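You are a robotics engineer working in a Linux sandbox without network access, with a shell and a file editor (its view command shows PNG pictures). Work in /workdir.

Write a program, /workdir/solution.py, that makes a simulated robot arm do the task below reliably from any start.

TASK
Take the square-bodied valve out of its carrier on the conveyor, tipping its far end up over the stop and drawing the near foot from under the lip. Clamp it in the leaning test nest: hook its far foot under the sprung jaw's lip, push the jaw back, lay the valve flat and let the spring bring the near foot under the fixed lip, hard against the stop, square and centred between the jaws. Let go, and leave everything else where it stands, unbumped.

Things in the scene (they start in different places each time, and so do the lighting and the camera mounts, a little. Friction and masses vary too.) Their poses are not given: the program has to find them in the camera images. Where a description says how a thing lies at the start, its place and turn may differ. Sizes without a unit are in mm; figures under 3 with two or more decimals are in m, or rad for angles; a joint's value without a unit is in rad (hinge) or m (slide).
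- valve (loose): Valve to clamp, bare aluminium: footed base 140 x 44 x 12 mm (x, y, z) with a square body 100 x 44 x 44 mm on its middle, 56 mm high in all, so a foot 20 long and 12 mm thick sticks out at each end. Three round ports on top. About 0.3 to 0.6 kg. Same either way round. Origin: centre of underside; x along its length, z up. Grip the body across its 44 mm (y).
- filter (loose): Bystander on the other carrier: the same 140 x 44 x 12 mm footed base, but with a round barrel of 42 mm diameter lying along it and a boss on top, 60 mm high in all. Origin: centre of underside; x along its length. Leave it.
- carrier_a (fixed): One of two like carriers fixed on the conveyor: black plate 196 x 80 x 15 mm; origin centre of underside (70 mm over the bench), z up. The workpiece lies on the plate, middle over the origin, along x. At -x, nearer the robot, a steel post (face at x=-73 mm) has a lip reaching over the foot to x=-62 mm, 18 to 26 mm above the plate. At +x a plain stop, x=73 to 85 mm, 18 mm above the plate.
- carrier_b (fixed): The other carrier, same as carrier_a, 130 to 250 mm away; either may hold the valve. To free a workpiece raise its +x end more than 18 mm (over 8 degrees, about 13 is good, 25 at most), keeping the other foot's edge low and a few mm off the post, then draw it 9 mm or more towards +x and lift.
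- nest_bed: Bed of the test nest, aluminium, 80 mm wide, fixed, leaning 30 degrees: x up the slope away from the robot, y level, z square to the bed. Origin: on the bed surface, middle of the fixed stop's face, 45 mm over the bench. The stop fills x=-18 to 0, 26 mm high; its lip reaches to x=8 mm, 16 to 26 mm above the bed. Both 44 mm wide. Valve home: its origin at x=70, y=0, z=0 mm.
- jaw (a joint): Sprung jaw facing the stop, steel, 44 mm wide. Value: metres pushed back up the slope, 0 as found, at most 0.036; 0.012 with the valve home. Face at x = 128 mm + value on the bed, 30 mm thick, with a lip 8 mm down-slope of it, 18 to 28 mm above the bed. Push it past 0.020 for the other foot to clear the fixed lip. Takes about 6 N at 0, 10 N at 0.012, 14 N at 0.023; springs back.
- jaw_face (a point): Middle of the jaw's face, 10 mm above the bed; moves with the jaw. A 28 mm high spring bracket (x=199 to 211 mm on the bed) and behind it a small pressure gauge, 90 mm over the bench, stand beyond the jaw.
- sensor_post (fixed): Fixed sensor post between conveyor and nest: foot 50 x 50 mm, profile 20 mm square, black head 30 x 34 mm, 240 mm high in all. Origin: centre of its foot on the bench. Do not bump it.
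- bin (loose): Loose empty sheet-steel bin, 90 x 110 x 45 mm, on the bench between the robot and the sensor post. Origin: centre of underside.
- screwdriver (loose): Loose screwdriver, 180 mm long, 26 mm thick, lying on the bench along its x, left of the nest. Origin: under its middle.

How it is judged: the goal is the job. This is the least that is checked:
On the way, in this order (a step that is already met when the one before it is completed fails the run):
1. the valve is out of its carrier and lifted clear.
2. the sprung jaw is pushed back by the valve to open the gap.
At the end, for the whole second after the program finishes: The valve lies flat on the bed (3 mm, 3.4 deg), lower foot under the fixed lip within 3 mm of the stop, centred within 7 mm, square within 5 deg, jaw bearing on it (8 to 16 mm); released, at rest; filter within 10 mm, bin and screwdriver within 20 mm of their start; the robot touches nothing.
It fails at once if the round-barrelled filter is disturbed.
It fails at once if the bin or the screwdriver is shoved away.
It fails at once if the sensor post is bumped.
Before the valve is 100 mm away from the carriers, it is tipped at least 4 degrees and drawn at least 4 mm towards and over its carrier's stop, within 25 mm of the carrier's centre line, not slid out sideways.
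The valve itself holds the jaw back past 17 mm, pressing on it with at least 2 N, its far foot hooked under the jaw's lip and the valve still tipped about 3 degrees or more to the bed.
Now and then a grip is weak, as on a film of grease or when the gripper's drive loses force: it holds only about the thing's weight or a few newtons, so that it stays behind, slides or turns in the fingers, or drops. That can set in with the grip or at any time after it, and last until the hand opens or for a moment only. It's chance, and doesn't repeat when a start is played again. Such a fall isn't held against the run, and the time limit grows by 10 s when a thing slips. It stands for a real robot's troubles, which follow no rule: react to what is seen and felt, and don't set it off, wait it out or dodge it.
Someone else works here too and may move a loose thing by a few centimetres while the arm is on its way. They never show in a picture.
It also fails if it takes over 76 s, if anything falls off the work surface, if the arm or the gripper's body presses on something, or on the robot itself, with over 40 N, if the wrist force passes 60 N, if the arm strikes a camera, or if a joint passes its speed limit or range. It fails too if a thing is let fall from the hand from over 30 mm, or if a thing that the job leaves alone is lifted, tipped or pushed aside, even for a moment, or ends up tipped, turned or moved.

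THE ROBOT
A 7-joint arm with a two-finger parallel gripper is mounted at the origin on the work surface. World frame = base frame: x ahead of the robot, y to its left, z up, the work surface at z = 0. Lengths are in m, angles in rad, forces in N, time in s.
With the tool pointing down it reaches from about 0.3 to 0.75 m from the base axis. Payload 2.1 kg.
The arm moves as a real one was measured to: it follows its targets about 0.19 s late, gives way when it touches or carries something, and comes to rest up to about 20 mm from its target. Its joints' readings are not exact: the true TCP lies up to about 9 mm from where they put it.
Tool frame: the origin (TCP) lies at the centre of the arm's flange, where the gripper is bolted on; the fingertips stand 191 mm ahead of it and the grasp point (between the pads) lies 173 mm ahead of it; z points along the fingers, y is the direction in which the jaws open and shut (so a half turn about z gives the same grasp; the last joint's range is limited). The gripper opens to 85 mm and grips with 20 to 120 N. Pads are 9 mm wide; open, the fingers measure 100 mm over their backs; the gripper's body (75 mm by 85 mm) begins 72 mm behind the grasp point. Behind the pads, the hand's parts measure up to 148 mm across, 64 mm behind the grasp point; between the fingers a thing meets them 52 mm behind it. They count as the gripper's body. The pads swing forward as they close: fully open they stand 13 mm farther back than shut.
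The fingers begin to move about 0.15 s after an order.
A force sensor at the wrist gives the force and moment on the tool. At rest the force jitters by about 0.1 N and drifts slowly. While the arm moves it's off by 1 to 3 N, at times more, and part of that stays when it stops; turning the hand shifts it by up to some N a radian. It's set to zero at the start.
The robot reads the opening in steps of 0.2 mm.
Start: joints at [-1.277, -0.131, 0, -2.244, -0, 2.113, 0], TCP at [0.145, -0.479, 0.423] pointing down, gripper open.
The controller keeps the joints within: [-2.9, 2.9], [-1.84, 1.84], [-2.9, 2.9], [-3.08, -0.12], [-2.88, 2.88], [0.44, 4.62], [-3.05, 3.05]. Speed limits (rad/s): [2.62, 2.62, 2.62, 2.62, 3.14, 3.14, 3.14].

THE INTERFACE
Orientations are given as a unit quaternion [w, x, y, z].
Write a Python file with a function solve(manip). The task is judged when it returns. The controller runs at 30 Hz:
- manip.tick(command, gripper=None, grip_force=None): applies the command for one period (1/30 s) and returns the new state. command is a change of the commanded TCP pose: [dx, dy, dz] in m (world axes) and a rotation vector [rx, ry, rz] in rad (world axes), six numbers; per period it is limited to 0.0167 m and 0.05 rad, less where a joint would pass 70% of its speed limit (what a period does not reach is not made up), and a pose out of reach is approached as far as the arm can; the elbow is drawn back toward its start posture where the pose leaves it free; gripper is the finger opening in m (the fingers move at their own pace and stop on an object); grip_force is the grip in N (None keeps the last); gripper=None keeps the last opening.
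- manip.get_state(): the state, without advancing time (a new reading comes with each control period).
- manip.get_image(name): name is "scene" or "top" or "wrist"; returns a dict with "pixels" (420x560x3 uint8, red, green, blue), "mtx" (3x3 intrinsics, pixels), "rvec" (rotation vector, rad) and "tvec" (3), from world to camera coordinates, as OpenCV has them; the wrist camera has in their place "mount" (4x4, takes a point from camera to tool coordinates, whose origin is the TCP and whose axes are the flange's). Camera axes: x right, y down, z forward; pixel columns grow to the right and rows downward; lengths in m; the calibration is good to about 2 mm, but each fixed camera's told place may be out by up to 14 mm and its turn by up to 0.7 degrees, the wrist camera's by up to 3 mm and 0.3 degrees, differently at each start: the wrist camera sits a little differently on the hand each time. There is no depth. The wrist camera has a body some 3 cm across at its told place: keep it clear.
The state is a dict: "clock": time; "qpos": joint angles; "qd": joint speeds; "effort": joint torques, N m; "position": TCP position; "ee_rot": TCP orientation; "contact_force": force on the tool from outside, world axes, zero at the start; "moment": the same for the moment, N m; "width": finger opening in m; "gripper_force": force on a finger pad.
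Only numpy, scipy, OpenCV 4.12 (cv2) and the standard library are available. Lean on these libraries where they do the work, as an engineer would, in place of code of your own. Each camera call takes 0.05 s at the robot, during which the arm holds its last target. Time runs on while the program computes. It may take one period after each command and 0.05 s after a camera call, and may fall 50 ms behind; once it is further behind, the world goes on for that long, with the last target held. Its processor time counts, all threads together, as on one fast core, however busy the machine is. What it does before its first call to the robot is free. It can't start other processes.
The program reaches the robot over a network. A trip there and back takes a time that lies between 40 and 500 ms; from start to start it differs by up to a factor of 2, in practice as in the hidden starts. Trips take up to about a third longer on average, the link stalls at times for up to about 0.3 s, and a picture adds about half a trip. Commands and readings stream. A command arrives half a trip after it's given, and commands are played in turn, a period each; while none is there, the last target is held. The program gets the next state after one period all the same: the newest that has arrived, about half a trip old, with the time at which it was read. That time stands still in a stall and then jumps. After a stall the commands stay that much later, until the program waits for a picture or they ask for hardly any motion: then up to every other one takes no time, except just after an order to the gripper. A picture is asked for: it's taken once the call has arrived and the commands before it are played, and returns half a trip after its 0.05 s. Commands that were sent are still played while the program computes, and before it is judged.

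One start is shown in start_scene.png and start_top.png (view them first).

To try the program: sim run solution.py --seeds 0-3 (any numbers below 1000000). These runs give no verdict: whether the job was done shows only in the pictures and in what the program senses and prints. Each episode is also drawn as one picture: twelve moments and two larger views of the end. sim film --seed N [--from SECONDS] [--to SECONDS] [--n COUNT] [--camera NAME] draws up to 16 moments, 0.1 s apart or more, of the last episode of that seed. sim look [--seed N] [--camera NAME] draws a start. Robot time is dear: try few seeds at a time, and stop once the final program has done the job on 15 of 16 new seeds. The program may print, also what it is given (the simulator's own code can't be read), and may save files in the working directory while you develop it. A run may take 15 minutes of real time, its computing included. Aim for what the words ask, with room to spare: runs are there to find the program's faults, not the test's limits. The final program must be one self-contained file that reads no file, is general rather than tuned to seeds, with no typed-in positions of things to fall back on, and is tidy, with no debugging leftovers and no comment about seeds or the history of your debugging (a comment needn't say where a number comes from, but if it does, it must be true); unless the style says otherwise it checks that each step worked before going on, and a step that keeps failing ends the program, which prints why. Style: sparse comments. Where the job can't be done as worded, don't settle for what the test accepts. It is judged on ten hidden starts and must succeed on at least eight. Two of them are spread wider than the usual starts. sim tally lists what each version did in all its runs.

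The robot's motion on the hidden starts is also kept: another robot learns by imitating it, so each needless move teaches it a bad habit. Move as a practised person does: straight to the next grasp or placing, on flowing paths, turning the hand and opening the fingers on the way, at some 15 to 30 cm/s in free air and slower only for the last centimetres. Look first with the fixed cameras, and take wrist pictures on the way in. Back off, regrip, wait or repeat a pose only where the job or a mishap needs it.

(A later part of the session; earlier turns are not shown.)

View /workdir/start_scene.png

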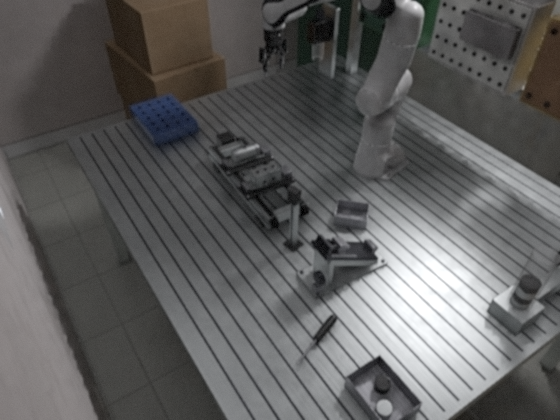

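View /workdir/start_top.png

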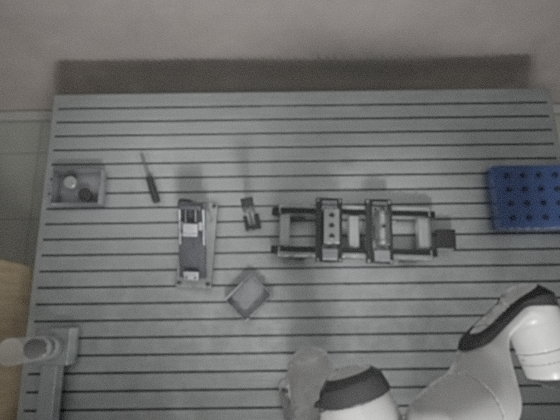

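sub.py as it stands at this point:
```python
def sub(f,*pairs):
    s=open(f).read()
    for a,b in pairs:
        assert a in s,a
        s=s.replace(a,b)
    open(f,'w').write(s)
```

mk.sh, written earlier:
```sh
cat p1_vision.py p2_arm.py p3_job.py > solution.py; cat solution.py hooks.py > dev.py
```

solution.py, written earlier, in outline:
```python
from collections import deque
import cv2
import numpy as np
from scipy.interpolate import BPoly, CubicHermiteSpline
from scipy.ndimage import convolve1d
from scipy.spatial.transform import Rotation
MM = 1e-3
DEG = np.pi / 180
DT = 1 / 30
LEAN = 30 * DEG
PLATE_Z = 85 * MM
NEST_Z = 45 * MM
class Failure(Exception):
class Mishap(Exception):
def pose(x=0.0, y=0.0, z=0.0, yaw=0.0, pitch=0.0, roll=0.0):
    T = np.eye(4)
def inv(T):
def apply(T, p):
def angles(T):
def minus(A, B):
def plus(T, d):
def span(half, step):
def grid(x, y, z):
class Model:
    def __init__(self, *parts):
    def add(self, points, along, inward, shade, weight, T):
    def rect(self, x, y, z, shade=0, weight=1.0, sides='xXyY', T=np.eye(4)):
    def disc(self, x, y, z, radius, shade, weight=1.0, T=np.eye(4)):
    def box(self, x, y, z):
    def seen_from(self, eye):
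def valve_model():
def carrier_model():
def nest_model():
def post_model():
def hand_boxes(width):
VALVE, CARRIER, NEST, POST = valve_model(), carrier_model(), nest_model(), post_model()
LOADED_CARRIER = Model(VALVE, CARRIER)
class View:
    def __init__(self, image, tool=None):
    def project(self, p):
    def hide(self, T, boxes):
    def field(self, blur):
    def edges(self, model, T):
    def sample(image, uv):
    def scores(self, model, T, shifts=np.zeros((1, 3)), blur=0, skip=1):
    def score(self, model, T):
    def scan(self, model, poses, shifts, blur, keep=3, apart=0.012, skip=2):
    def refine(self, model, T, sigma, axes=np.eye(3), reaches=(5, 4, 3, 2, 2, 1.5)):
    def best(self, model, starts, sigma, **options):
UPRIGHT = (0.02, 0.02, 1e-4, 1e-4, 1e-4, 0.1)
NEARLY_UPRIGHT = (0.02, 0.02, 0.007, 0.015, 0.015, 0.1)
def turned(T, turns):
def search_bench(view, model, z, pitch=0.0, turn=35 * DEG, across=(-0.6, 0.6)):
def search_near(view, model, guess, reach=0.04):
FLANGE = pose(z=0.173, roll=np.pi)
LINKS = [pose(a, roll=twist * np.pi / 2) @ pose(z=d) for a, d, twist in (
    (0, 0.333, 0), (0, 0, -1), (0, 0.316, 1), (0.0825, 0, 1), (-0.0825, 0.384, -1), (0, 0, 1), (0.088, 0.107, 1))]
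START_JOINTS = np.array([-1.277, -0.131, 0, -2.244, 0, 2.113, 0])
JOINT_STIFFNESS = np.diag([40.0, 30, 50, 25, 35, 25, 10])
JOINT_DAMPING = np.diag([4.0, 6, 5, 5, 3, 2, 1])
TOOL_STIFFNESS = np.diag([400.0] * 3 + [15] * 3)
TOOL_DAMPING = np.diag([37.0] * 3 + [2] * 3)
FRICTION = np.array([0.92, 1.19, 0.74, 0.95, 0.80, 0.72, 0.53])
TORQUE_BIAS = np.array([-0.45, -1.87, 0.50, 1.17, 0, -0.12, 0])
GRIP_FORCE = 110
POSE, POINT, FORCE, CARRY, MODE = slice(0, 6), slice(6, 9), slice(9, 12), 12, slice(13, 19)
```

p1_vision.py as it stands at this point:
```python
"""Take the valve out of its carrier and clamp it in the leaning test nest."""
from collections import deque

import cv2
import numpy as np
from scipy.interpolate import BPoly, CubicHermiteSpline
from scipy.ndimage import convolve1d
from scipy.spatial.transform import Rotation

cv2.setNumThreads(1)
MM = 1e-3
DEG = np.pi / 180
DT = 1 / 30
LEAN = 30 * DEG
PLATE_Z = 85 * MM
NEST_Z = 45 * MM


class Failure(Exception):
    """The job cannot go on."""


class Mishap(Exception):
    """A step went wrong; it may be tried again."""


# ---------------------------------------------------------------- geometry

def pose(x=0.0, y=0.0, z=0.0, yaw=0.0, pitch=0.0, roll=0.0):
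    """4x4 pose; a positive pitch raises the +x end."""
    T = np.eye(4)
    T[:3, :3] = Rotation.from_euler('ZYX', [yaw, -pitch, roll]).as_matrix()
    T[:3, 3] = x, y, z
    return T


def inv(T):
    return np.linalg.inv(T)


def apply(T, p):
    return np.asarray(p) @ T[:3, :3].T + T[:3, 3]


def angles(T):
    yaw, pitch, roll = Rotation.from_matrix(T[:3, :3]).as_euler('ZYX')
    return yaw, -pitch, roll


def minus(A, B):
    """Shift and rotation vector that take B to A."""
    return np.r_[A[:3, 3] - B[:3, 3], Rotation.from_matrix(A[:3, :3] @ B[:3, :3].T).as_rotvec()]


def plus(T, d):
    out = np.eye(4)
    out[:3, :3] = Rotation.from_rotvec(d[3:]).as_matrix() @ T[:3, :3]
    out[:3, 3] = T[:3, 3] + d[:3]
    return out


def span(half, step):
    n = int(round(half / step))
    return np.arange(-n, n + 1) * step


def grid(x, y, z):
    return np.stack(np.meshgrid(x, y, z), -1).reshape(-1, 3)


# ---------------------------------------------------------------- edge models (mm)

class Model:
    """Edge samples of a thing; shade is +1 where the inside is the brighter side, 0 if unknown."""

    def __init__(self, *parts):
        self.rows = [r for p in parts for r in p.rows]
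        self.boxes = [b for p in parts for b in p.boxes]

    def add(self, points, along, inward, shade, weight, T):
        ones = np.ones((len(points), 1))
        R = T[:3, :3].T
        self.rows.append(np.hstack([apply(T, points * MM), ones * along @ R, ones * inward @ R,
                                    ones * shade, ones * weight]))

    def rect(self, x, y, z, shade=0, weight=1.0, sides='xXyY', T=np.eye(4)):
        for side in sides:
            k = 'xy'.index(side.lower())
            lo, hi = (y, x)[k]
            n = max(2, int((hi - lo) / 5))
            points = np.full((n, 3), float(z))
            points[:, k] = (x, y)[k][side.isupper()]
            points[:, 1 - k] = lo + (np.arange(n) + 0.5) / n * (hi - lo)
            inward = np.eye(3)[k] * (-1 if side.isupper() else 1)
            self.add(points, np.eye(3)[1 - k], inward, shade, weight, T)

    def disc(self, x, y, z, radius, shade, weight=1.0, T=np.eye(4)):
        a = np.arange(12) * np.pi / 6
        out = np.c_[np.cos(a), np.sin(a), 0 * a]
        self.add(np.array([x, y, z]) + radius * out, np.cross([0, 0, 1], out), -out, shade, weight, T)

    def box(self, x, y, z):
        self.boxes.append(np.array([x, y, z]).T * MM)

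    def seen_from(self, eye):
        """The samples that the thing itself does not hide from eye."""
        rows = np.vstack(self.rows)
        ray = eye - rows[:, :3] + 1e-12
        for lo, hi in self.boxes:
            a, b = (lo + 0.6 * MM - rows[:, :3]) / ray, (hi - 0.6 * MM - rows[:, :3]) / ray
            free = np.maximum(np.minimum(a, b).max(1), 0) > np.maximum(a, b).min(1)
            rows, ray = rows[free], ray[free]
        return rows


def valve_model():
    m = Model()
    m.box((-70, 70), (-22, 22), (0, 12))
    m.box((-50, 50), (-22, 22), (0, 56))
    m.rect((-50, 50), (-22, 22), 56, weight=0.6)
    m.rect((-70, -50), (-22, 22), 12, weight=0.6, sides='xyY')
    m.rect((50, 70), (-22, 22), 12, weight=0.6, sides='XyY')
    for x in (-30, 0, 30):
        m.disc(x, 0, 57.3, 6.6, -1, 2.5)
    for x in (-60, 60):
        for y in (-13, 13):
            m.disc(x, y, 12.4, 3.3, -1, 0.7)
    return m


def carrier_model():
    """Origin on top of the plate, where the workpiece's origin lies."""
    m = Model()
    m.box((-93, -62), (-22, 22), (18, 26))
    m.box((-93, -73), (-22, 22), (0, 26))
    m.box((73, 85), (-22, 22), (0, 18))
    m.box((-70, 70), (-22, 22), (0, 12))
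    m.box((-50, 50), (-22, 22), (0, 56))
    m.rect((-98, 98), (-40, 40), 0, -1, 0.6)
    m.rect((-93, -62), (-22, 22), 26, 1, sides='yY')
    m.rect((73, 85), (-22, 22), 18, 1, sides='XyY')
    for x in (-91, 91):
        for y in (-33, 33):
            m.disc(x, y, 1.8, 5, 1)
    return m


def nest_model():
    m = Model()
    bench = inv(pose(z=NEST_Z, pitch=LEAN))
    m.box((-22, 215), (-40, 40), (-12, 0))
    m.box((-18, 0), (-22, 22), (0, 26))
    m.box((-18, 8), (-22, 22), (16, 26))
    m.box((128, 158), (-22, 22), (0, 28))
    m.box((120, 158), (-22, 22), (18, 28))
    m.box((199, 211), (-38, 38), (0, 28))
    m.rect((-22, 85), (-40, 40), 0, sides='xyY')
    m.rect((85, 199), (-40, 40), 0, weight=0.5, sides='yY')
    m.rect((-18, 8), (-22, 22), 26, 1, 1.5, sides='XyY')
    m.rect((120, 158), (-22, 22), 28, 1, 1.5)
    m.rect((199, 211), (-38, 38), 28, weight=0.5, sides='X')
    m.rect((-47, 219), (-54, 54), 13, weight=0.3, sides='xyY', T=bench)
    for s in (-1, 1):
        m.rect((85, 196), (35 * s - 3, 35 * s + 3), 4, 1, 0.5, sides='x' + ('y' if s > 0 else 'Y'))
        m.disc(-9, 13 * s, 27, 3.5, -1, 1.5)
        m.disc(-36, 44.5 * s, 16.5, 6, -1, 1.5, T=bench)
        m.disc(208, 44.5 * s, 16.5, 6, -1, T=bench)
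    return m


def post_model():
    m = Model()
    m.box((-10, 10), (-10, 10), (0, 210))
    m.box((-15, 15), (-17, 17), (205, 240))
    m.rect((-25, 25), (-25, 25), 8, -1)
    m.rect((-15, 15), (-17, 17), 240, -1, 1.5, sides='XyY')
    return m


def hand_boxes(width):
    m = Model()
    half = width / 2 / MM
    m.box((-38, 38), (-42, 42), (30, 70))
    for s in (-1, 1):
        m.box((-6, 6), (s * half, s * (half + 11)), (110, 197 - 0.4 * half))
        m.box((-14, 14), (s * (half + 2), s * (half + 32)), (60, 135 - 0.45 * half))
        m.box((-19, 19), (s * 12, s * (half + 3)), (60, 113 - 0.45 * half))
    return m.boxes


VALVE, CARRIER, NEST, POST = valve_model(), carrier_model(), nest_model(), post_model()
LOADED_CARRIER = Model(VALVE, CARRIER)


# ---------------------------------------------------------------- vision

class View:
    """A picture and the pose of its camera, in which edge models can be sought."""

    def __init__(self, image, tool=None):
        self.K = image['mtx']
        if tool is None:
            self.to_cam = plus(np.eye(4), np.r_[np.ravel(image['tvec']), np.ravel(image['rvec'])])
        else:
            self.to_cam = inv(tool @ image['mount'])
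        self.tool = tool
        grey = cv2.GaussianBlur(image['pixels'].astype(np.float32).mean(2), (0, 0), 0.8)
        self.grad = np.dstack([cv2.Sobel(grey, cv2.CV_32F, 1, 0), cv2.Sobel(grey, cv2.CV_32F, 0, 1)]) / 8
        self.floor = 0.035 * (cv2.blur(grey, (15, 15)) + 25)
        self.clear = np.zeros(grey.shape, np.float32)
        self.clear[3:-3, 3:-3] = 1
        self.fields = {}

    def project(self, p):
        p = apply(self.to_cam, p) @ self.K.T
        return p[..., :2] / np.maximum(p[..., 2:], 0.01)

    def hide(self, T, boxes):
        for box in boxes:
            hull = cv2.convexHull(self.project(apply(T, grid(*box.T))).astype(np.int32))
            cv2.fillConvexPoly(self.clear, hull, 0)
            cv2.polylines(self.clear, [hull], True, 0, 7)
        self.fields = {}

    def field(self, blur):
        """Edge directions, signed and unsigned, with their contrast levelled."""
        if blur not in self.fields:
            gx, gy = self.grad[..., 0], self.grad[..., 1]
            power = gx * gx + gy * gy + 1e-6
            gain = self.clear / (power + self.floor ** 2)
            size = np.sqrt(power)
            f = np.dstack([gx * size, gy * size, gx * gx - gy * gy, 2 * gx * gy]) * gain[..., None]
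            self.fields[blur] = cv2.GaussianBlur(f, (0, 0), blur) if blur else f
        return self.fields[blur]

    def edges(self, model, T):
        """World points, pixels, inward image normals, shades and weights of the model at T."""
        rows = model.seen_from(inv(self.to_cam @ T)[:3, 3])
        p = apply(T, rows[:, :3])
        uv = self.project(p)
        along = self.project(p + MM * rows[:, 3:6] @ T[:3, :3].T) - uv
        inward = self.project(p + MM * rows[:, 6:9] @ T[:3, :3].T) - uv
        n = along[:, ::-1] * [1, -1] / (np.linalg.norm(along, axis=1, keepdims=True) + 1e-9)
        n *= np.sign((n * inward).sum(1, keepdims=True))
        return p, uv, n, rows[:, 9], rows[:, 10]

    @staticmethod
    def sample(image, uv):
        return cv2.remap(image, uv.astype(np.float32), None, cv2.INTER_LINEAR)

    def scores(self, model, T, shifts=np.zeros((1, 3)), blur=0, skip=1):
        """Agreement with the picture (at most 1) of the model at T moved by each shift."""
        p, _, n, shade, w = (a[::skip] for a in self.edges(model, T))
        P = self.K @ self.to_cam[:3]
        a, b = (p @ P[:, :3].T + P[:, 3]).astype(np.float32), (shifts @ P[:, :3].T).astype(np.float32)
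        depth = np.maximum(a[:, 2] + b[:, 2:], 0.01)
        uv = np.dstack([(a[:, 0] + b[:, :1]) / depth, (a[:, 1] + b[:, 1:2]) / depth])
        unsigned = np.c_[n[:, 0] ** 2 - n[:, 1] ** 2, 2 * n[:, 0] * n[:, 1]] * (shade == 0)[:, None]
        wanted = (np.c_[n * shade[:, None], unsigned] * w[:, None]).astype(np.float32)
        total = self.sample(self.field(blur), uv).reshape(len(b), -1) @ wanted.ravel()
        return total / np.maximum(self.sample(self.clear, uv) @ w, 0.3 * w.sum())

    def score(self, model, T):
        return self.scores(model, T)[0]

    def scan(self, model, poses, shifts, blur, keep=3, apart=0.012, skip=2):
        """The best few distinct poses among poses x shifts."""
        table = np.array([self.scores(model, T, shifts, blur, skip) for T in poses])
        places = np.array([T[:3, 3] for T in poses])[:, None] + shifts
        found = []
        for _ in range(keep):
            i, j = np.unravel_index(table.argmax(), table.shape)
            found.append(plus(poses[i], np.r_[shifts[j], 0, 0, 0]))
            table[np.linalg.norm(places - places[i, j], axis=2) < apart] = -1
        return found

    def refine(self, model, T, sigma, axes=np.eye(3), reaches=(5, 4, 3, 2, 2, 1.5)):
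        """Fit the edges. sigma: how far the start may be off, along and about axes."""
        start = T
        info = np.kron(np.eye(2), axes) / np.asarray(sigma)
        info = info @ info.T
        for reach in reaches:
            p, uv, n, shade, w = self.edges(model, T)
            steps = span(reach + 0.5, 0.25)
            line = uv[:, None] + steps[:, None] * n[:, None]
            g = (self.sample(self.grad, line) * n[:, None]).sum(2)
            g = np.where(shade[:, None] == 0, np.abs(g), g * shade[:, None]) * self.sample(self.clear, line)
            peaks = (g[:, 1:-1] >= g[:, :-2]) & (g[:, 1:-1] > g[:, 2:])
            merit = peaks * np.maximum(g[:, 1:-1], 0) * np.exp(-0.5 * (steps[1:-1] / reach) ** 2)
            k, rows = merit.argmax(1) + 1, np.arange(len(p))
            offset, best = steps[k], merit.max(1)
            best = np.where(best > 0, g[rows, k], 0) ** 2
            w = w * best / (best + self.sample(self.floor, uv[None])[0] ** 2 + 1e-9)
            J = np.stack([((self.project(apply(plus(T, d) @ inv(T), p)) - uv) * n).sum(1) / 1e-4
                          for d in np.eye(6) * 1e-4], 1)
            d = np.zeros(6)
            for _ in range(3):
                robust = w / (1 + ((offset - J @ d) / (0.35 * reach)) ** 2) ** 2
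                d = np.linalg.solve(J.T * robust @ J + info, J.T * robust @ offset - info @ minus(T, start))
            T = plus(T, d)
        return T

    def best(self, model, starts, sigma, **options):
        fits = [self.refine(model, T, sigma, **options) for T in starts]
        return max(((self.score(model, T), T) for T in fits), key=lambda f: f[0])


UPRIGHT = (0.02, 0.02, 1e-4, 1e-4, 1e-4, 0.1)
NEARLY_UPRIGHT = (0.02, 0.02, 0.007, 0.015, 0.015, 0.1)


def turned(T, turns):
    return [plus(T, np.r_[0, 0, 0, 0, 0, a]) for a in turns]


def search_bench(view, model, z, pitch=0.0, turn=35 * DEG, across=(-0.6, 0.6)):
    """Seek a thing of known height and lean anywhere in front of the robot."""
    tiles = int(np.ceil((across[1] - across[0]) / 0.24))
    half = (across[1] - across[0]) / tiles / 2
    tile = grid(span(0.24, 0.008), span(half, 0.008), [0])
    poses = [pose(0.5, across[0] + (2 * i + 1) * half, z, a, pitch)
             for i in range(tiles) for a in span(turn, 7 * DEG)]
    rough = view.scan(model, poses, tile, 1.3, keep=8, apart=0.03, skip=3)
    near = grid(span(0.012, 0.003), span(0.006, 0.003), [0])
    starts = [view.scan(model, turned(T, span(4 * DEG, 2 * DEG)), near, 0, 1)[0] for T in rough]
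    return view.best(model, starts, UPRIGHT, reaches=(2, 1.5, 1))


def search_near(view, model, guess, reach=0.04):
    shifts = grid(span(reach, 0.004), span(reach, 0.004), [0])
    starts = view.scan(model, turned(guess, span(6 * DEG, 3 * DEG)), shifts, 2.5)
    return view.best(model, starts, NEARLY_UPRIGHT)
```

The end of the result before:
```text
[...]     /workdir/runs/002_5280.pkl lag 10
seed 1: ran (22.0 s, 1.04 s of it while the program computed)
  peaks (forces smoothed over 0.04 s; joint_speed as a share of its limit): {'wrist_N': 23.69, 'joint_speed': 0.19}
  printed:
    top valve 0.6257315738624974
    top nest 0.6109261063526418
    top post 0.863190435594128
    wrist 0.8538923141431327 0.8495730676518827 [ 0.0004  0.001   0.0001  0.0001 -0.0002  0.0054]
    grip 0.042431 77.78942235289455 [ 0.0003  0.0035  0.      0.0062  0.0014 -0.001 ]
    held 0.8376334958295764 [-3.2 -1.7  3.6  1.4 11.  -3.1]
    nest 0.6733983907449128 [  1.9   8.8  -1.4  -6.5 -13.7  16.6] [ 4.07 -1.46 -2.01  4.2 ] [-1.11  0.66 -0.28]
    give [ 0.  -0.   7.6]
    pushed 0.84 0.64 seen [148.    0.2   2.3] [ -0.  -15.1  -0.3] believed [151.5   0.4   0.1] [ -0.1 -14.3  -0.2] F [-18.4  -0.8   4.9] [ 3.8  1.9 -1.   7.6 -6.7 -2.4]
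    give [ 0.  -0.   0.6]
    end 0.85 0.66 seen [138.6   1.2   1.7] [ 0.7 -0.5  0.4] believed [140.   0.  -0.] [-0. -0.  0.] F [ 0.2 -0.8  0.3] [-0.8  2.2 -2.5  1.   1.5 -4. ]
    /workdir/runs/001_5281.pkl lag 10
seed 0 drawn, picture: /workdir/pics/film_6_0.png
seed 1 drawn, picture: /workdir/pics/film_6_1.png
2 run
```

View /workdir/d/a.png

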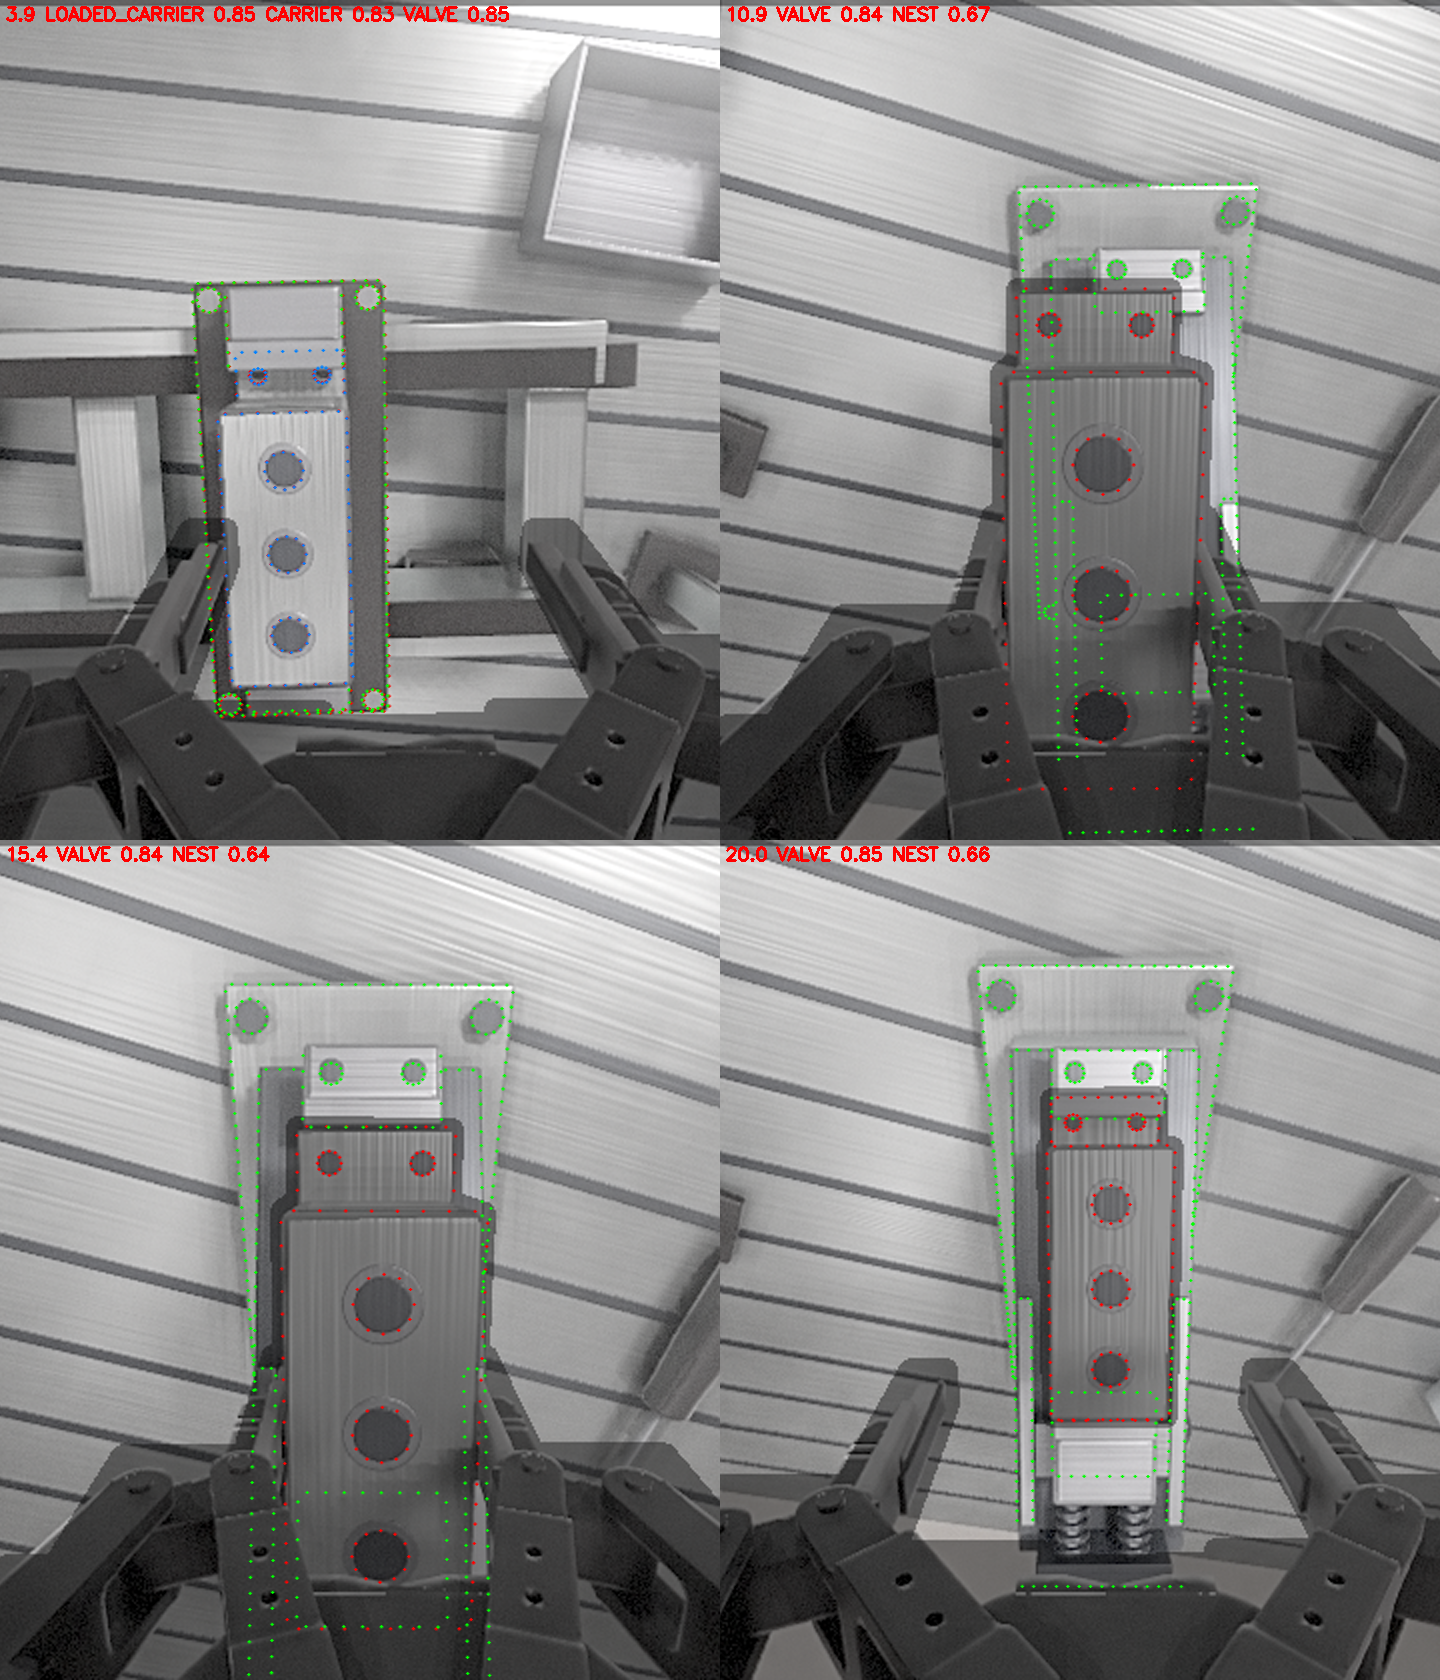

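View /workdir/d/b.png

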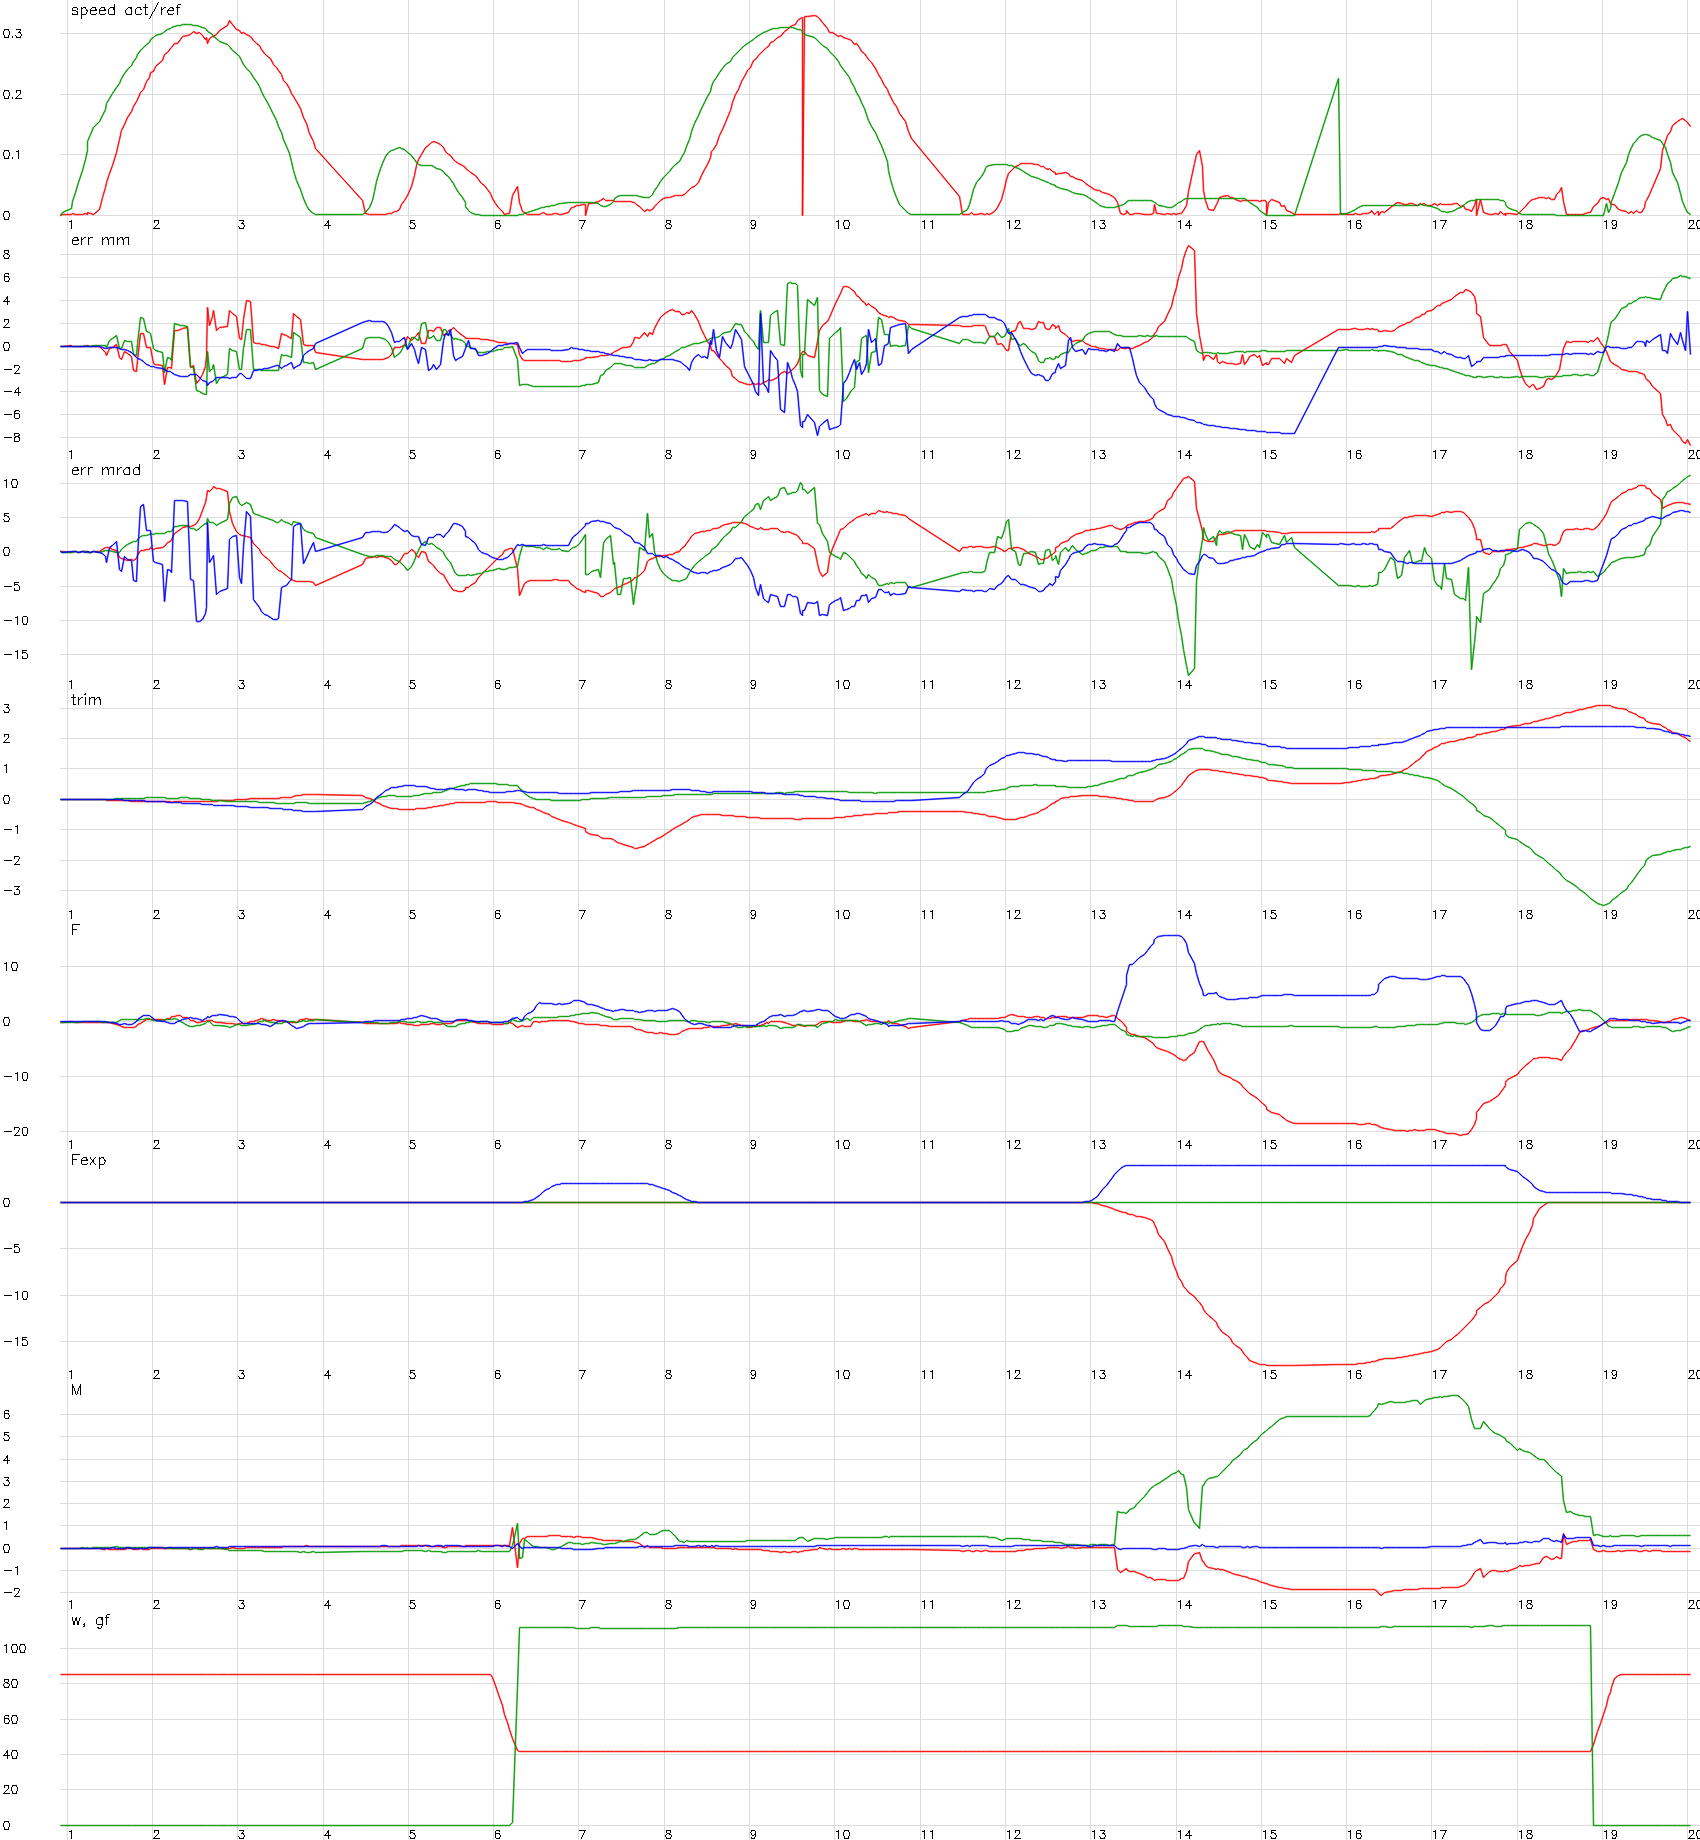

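```bash
cd /workdir; cat > cal.py <<'E'
import pickle,glob,numpy as np
from solution import *
from scipy.optimize import least_squares
np.set_printoptions(precision=2,suppress=True,linewidth=200)
P0=dict(sp=30,pz=57.3,pr=6.6,hx=60,hy=13,hz=12.4,hr=3.3,tw=22,tl=50,fw=22,fl=70, px=90.5,py=33,ph=1.8,pR=5,cw=40,cl=98,kw=22, sx=-9,sy=13,sz=27,sr=3.5,bx=-36,by=44.3,bz=16.5,br=6,fb=208,p0=-47,pw=54,pt=13,bed=-22,bw=40,lw=22,lx=8,rx=85,ri=32,rz=4,k1=0,f=0)
SIG={k:2. for k in P0}; SIG.update(sp=.02,hx=.05,hy=.05,tw=.5,tl=.5,fw=.4,fl=.4,cw=.4,cl=.4,kw=.4,bw=.3,lw=.4,lx=.4,k1=3,f=.01)
bench=inv(pose(z=NEST_Z,pitch=LEAN))
class M(Model):
    def rect(s,x,y,z,shade=0,weight=1.,sides='xXyY',T=np.eye(4),n=10):
        for side in sides:
            k='xy'.index(side.lower());lo,hi=(y,x)[k];p=np.full((n,3),float(z));p[:,k]=(x,y)[k][side.isupper()];p[:,1-k]=lo+(np.arange(n)+.5)/n*(hi-lo)
            s.add(p,np.eye(3)[1-k],np.eye(3)[k]*(-1 if side.isupper() else 1),shade,weight,T)
def build(p):
    globals().update(p);v,c,n=M(),M(),M()
    v.rect((-tl,tl),(-tw,tw),56,0,.6);v.rect((-fl,-50),(-fw,fw),12,0,.4,'xyY',n=5)
    for x in(-sp,0,sp):v.disc(x,0,pz,pr,-1,2)
    for y in(-hy,hy):v.disc(-hx,y,hz,hr,-1)
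    c.rect((-cl,cl),(-cw,cw),0,-1,.6,n=16);c.rect((-93,-62),(-kw,kw),26,1,sides='yY',n=5);c.rect((73,85),(-kw,kw),18,1,sides='yY',n=3)
    for x in(-px,px):
        for y in(-py,py):c.disc(x,y,ph,pR,1)
    n.rect((bed,85),(-bw,bw),0,sides='xyY',n=16);n.rect((-18,lx),(-lw,lw),26,1,1.5,'XyY',n=6);n.rect((p0,100),(-pw,pw),pt,0,.4,'xyY',T=bench,n=16)
    for s in(-1,1):
        n.rect((rx,120),(s*ri,s*38)[::s],rz,1,.5,'x'+('y' if s>0 else 'Y'),n=4);n.disc(sx,sy*s,sz,sr,-1,1.5);n.disc(bx,by*s,bz,br,-1,1.5,T=bench);n.disc(fb,by*s,bz,br,-1,T=bench)
    j=M();j.rect((120,158),(-22,22),28,1,1.5,n=6)
    return dict(v=v,c=c,n=n,j=j)
names=list(P0);x0=np.array([P0[k] for k in names],float);B=build(P0)
D={k:np.stack([(np.vstack(build(dict(P0,**{n:P0[n]+1}))[k].rows)-np.vstack(B[k].rows))[:,:3] for n in names],-1) for k in B}
o=pickle.load(open('d/ex1.pkl','rb'));shots=[]
for i,(im,_,s,_) in enumerate(o['ims']):
    T=np.eye(4);T[:3,:3]=Rotation.from_quat(s['ee_rot'],scalar_first=True).as_matrix();T[:3,3]=s['position']
    v=View(im,T);v.hide(T,hand_boxes(s['width']))
    X=search_near(v,LOADED_CARRIER,pose(.499,-.31,.087,-.1))[1] if i<5 else search_near(v,NEST,pose(.377,.31,.048,.15,.54))[1]
    shots.append((v,X,'cv' if i<5 else 'nj',np.eye(4)))
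for f in sorted(glob.glob('runs/*'))[1:]:
    o=pickle.load(open(f,'rb'))
    for i,kind in((1,'cv'),(len(o['ims'])-1,'nv')):
        im,T,_=o['ims'][i];v=View(im,T);v.hide(T,hand_boxes(.085));F={x[1]:x[3] for x in o['fits'] if x[0]==i}
        X=F['CARRIER' if kind=='cv' else 'NEST'];r=inv(X)@F['VALVE'];shots.append((v,X,kind,pose(r[0,3] if kind=='cv' else .07,r[1,3],0,angles(r)[0])))
def place(k,d,key):
    v,X,kind,r=shots[k];T=plus(X,d[:6]*1e-3)
    return T@r@pose(d[6]*1e-3*(kind=='cv'),d[7]*1e-3,0,d[8]*1e-3) if key=='v' else T
def proj(v,p,x):
    uv=v.project(p);c=v.K[:2,2];e=(uv-c)/311;return c+311*e*(1+x[-1]*.01+x[-2]*.01*(e*e).sum(1,keepdims=True))
x=np.r_[x0,np.zeros(9*len(shots))];n=len(x0)
for it in range(3):
    obs=[]
    for k,(v,X,kind,r) in enumerate(shots):
        d=x[n+9*k:n+9*k+9]
        for key in kind:
            rows=np.vstack(B[key].rows).copy();rows[:,:3]+=D[key]@(x[:n]-x0);T=place(k,d,key);m=Model();m.rows=[np.c_[rows,np.arange(len(rows))]]
            for kk in kind:
                A=(inv(T)@place(k,d,kk))[:3,3];m.boxes+=[b+A for b in dict(v=VALVE,c=CARRIER,n=NEST,j=NEST)[kk].boxes]
            idx=m.seen_from(inv(v.to_cam@T)[:3,3])[:,-1].astype(int);p,_,nn,sh,w=v.edges(m,T);uv=proj(v,p,x[:n])
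            st=span(2,.1);line=uv[:,None]+st[:,None]*nn[:,None];g=(v.sample(v.grad,line)*nn[:,None]).sum(2);g=np.where(sh[:,None]==0,abs(g),g*sh[:,None])*v.sample(v.clear,line)
            g2=np.maximum(g-.6*g.max(1,keepdims=True),0);j=g.argmax(1);ok=(j>4)&(j<len(st)-5)&(g.max(1)>3);off=(g2*st).sum(1)/(g2.sum(1)+1e-9)
            obs.append((k,key,idx[ok],(uv+off[:,None]*nn)[ok],nn[ok],np.sqrt(w[ok])))
    def res(x):
        r=[]
        for k,key,idx,uv,nn,w in obs:
            p=np.vstack(B[key].rows)[idx,:3]+D[key][idx]@(x[:n]-x0)
            r.append(((proj(shots[k][0],apply(place(k,x[n+9*k:n+9*k+9],key),p),x[:n])-uv)*nn).sum(1)*w)
        return np.r_[np.concatenate(r),(x[:n]-x0)/[SIG[k] for k in names]*.5,x[n:]*np.tile([.01,.01,.01,.003,.003,.003,.01,.01,.003],len(shots))]
    r=least_squares(res,x,loss='soft_l1',f_scale=.3,max_nfev=12);x=r.x;print(np.median(abs(r.fun)),dict(zip(names,x[:n].round(2).tolist())))
for k,s in enumerate(shots):
    T=place(k,x[n+9*k:n+9*k+9],'n');print(s[2],np.r_[T[:3,3],angles(T)]*1e3,x[n+9*k+6:n+9*k+9])
E
OMP_NUM_THREADS=1 python3 cal.py
```

```text
0.1732475564544213 {'sp': 30.2, 'pz': 57.31, 'pr': 6.46, 'hx': 60.7, 'hy': 13.02, 'hz': 13.18, 'hr': 3.05, 'tw': 21.69, 'tl': 49.46, 'fw': 21.88, 'fl': 70.0, 'px': 90.68, 'py': 33.07, 'ph': 0.41, 'pR': 4.8, 'cw': 39.56, 'cl': 97.77, 'kw': 21.88, 'sx': -9.01, 'sy': 13.01, 'sz': 27.82, 'sr': 3.72, 'bx': -35.44, 'by': 44.03, 'bz': 16.69, 'br': 6.27, 'fb': 207.71, 'p0': -45.95, 'pw': 54.32, 'pt': 11.29, 'bed': -22.0, 'bw': 39.9, 'lw': 21.9, 'lx': 8.2, 'rx': 84.83, 'ri': 31.72, 'rz': 4.92, 'k1': 0.65, 'f': 0.01}
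0.16100694817709715 {'sp': 30.0, 'pz': 57.01, 'pr': 6.43, 'hx': 60.78, 'hy': 13.0, 'hz': 12.8, 'hr': 3.22, 'tw': 21.42, 'tl': 48.89, 'fw': 21.77, 'fl': 70.0, 'px': 90.0, 'py': 32.88, 'ph': 0.58, 'pR': 4.79, 'cw': 39.29, 'cl': 97.14, 'kw': 21.76, 'sx': -8.98, 'sy': 12.99, 'sz': 28.0, 'sr': 3.73, 'bx': -35.11, 'by': 44.0, 'bz': 16.84, 'br': 6.37, 'fb': 209.56, 'p0': -45.61, 'pw': 54.44, 'pt': 10.59, 'bed': -21.87, 'bw': 39.9, 'lw': 21.88, 'lx': 8.15, 'rx': 84.84, 'ri': 31.79, 'rz': 4.74, 'k1': -0.47, 'f': -0.0}
0.16215834442895025 {'sp': 30.01, 'pz': 57.0, 'pr': 6.43, 'hx': 60.82, 'hy': 13.0, 'hz': 12.94, 'hr': 3.25, 'tw': 21.36, 'tl': 48.86, 'fw': 21.8, 'fl': 70.0, 'px': 89.99, 'py': 32.88, 'ph': 0.6, 'pR': 4.79, 'cw': 39.28, 'cl': 97.14, 'kw': 21.75, 'sx': -9.14, 'sy': 13.0, 'sz': 28.1, 'sr': 3.74, 'bx': -35.27, 'by': 44.04, 'bz': 16.98, 'br': 6.37, 'fb': 209.6, 'p0': -45.77, 'pw': 54.47, 'pt': 10.68, 'bed': -22.04, 'bw': 39.95, 'lw': 21.91, 'lx': 7.86, 'rx': 84.79, 'ri': 31.83, 'rz': 4.78, 'k1': -0.47, 'f': -0.0}
cv [ 498.   -311.98   90.55 -100.58   -0.76  -22.74] [0.64 0.13 1.26]
cv [ 498.65 -310.66   90.29  -98.96    0.66  -24.12] [ 0.49  0.06 -0.71]
cv [ 500.39 -309.8    91.3   -98.87    3.31  -17.36] [0.62 0.17 0.72]
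cv [ 497.06 -310.52   89.52  -98.89   -2.28  -22.62] [0.46 0.18 0.4 ]
cv [ 498.83 -311.15   90.33 -100.07    0.95  -22.51] [0.6  0.02 0.05]
nj [380.17 305.34  46.39 147.99 537.4  -17.63] [-0. -0. -0.]
nj [377.89 308.27  47.98 153.2  541.99 -14.73] [ 0.  0. -0.]
nj [376.57 310.49  50.05 153.36 539.97 -12.09] [-0.  0.  0.]
nj [374.11 311.64  50.34 153.49 543.87 -10.12] [0. 0. 0.]
nj [377.47 311.47  50.64 151.37 542.05  -9.28] [-0. -0. -0.]
nj [375.78 308.78  49.67 154.01 539.41 -13.93] [ 0. -0. -0.]
nj [378.45 304.77  44.99 150.17 539.78 -14.58] [-0.  0. -0.]
nj [378.45 304.72  44.58 149.77 537.82 -13.91] [ 0. -0. -0.]
cv [592.12 -87.59  89.2  122.89   7.87 -18.1 ] [-0.55  0.07 -4.46]
nv [490.23 335.2   48.48 308.91 539.48 -11.78] [ 0.   -0.53 -8.04]
cv [ 497.83 -313.37   90.33 -101.96    1.1   -23.63] [0.2  0.07 0.79]
nv [372.49 309.59  48.85 154.89 539.56 -13.28] [ 0.   -0.41 -8.  ]
```

```bash
cd /workdir; python3 - <<'E'
from sub import sub
sub('p1_vision.py',("m.rect((-50, 50), (-22, 22), 56, weight=0.6)","m.rect((-49, 49), (-21.4, 21.4), 56, weight=0.4)"),
("(-22, 22), 12, weight=0.6","(-21.8, 21.8), 12, weight=0.5"),
("57.3, 6.6","57, 6.45"),("for x in (-60, 60)","for x in (-60.8, 60.8)"),("12.4, 3.3, -1, 0.7","12.9, 3.2, -1"),
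("m.rect((-98, 98), (-40, 40), 0","m.rect((-97.2, 97.2), (-39.3, 39.3), 0"),("(-91, 91)","(-90, 90)"),("1.8, 5, 1","0.6, 4.8, 1"),
("(-47, 219), (-54, 54), 13","(-45.7, 220), (-54.5, 54.5), 10.7"),("35 * s + 3), 4, 1","35 * s + 3), 4.8, 1"),("13 * s, 27, 3.5","13 * s, 28, 3.7"),
("-36, 44.5 * s, 16.5, 6,","-35.2, 44 * s, 17, 6.3,"),("208, 44.5 * s, 16.5, 6,","209.6, 44 * s, 17, 6.3,"))
E
sh mk.sh; cat > t2.py <<'E'
import pickle,glob
from solution import *
np.set_printoptions(precision=1,suppress=True,linewidth=200)
def fmt(T): return np.r_[T[:3,3],angles(T)]*1e3
for f in sorted(glob.glob('runs/*')):
    o=pickle.load(open(f,'rb'));L=o['log'];print(f)
    def V(i):
        im,T,c=o['ims'][i];v=View(im,T);v.hide(T,hand_boxes(.085 if i in(1,4) else .042));return v,T@inv(FLANGE),{x[1]:x[3] for x in o['fits'] if x[0]==i}
    v,h,F=V(1);C=v.best(CARRIER,[F['CARRIER']],NEARLY_UPRIGHT)[1];X=v.best(VALVE,[C],(0.01, 0.01, 5e-4, 0.002, 0.002, 0.1))[1];X2=v.best(LOADED_CARRIER,[C],NEARLY_UPRIGHT)[1]
    H=[l for l in L if l['gripper_force']>50][0]['hand'];held=inv(H)@X;print(' grasp',fmt(held),fmt(inv(H)@X2))
    for i in(2,3):
        v,h,F=V(i)
        for a in(-.04,0,.04):
            Y=v.refine(VALVE,h@held@pose(z=.05,pitch=a)@pose(z=-.05),(0.01, 0.003, 0.005, 0.006, 0.05, 0.006),axes=h[:3,:3],reaches=(6,5,4,3,2,2,1.5,1.5));print('  hand',i,fmt(inv(h)@Y),round(v.score(VALVE,Y),2))
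        v.hide(Y,VALVE.boxes);N=v.best(NEST,[F['NEST']],NEARLY_UPRIGHT)[1];print(' nest',fmt(N),'edge',fmt(inv(N)@Y@FAR_EDGE))
        if i==2:N2,held2=N,inv(h)@Y
    print(' believed at push',fmt(inv(N2)@h@held2@FAR_EDGE))
E
python3 t2.py
```

```text
runs/000_4400.pkl
 grasp [  3.1  -2.9 -28.3  -3.3 143.9  -6.3] [  2.7  -2.8 -28.   -1.2 138.9  -5.7]
  hand 2 [  2.1  -1.5 -27.1  -0.2 135.2  -8. ] 0.32
  hand 2 [  5.2  -1.5 -27.4  -3.4 182.5  -6.2] 0.32
  hand 2 [  5.5  -1.5 -26.8  -2.1 193.1  -7.2] 0.31
 nest [378.4 312.1  43.2 153.9 532.8  -5. ] edge [ 126.6  -41.8   94.3  -28.5 -200.7  -17.8]
  hand 3 [  3.8   1.1 -28.3  -1.5 139.5  -6.4] 0.95
  hand 3 [  4.1  -1.5 -27.1  -2.  166.   -6.7] 0.35
  hand 3 [  4.7  -1.5 -27.1  -1.8 176.9  -7.4] 0.34
 nest [377.5 311.2  48.8 153.  545.   -7.6] edge [ 143.6   -1.     3.6   -1.4 -238.3  -11.4]
 believed at push [ 146.7   -1.8   11.8   -3.2 -209.8  -14.4]
runs/001_5281.pkl
 grasp [  2.1  -3.2 -27.8  -1.2 142.1  -4.4] [  2.1  -4.1 -27.8  -3.8 141.6 -17.9]
  hand 2 [  1.4  -1.7 -27.3  -0.7 143.4  -3.7] 0.91
  hand 2 [  1.4  -1.7 -27.2  -1.  144.9  -3.7] 0.91
  hand 2 [  1.4  -1.7 -27.1  -1.3 146.   -3.7] 0.91
 nest [495.  333.4  47.8 305.8 536.7 -15.5] edge [ 153.2  -26.6   59.   -10.1 -185.2    8.7]
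  hand 3 [  1.2  -1.6 -27.8  -0.5 133.3  -3.5] 0.93
  hand 3 [  1.2  -1.6 -27.8  -0.7 134.2  -3.3] 0.93
  hand 3 [  1.2  -1.6 -27.8  -0.7 134.6  -3.2] 0.93
 nest [494.8 335.1  50.5 309.1 544.3  -4.3] edge [ 149.     0.    -0.4   -0.1 -253.5   -7.2]
 believed at push [ 151.3    1.9    4.2    5.2 -234.5    5.3]
runs/002_5280.pkl
 grasp [  3.   -2.9 -28.8   1.2 144.5  -6.4] [  2.5  -2.8 -28.6   2.9 137.2  -4.8]
  hand 2 [  4.2  -0.9 -31.3   0.4 152.7  -6. ] 0.38
  hand 2 [  4.   -1.5 -28.6   0.1 150.1  -6.5] 0.32
  hand 2 [  4.2  -1.2 -29.5   0.6 162.1  -6.2] 0.38
 nest [376.6 309.6  49.9 154.5 547.6 -12. ] edge [ 158.4  -29.4   54.7  -28.6 -179.1  -11. ]
  hand 3 [  2.9  -1.7 -28.8   0.3 128.1  -6. ] 0.35
  hand 3 [  3.2  -0.9 -30.   -0.4 143.9  -6. ] 0.37
  hand 3 [  3.1  -0.9 -29.5   0.2 148.   -6.3] 0.38
 nest [376.8 311.3  48.6 154.  554.6  -8.4] edge [ 150.6   -3.4    3.3   -1.9 -213.4   -3.2]
 believed at push [ 151.5   -2.     3.6   -1.4 -192.3    0.4]
```

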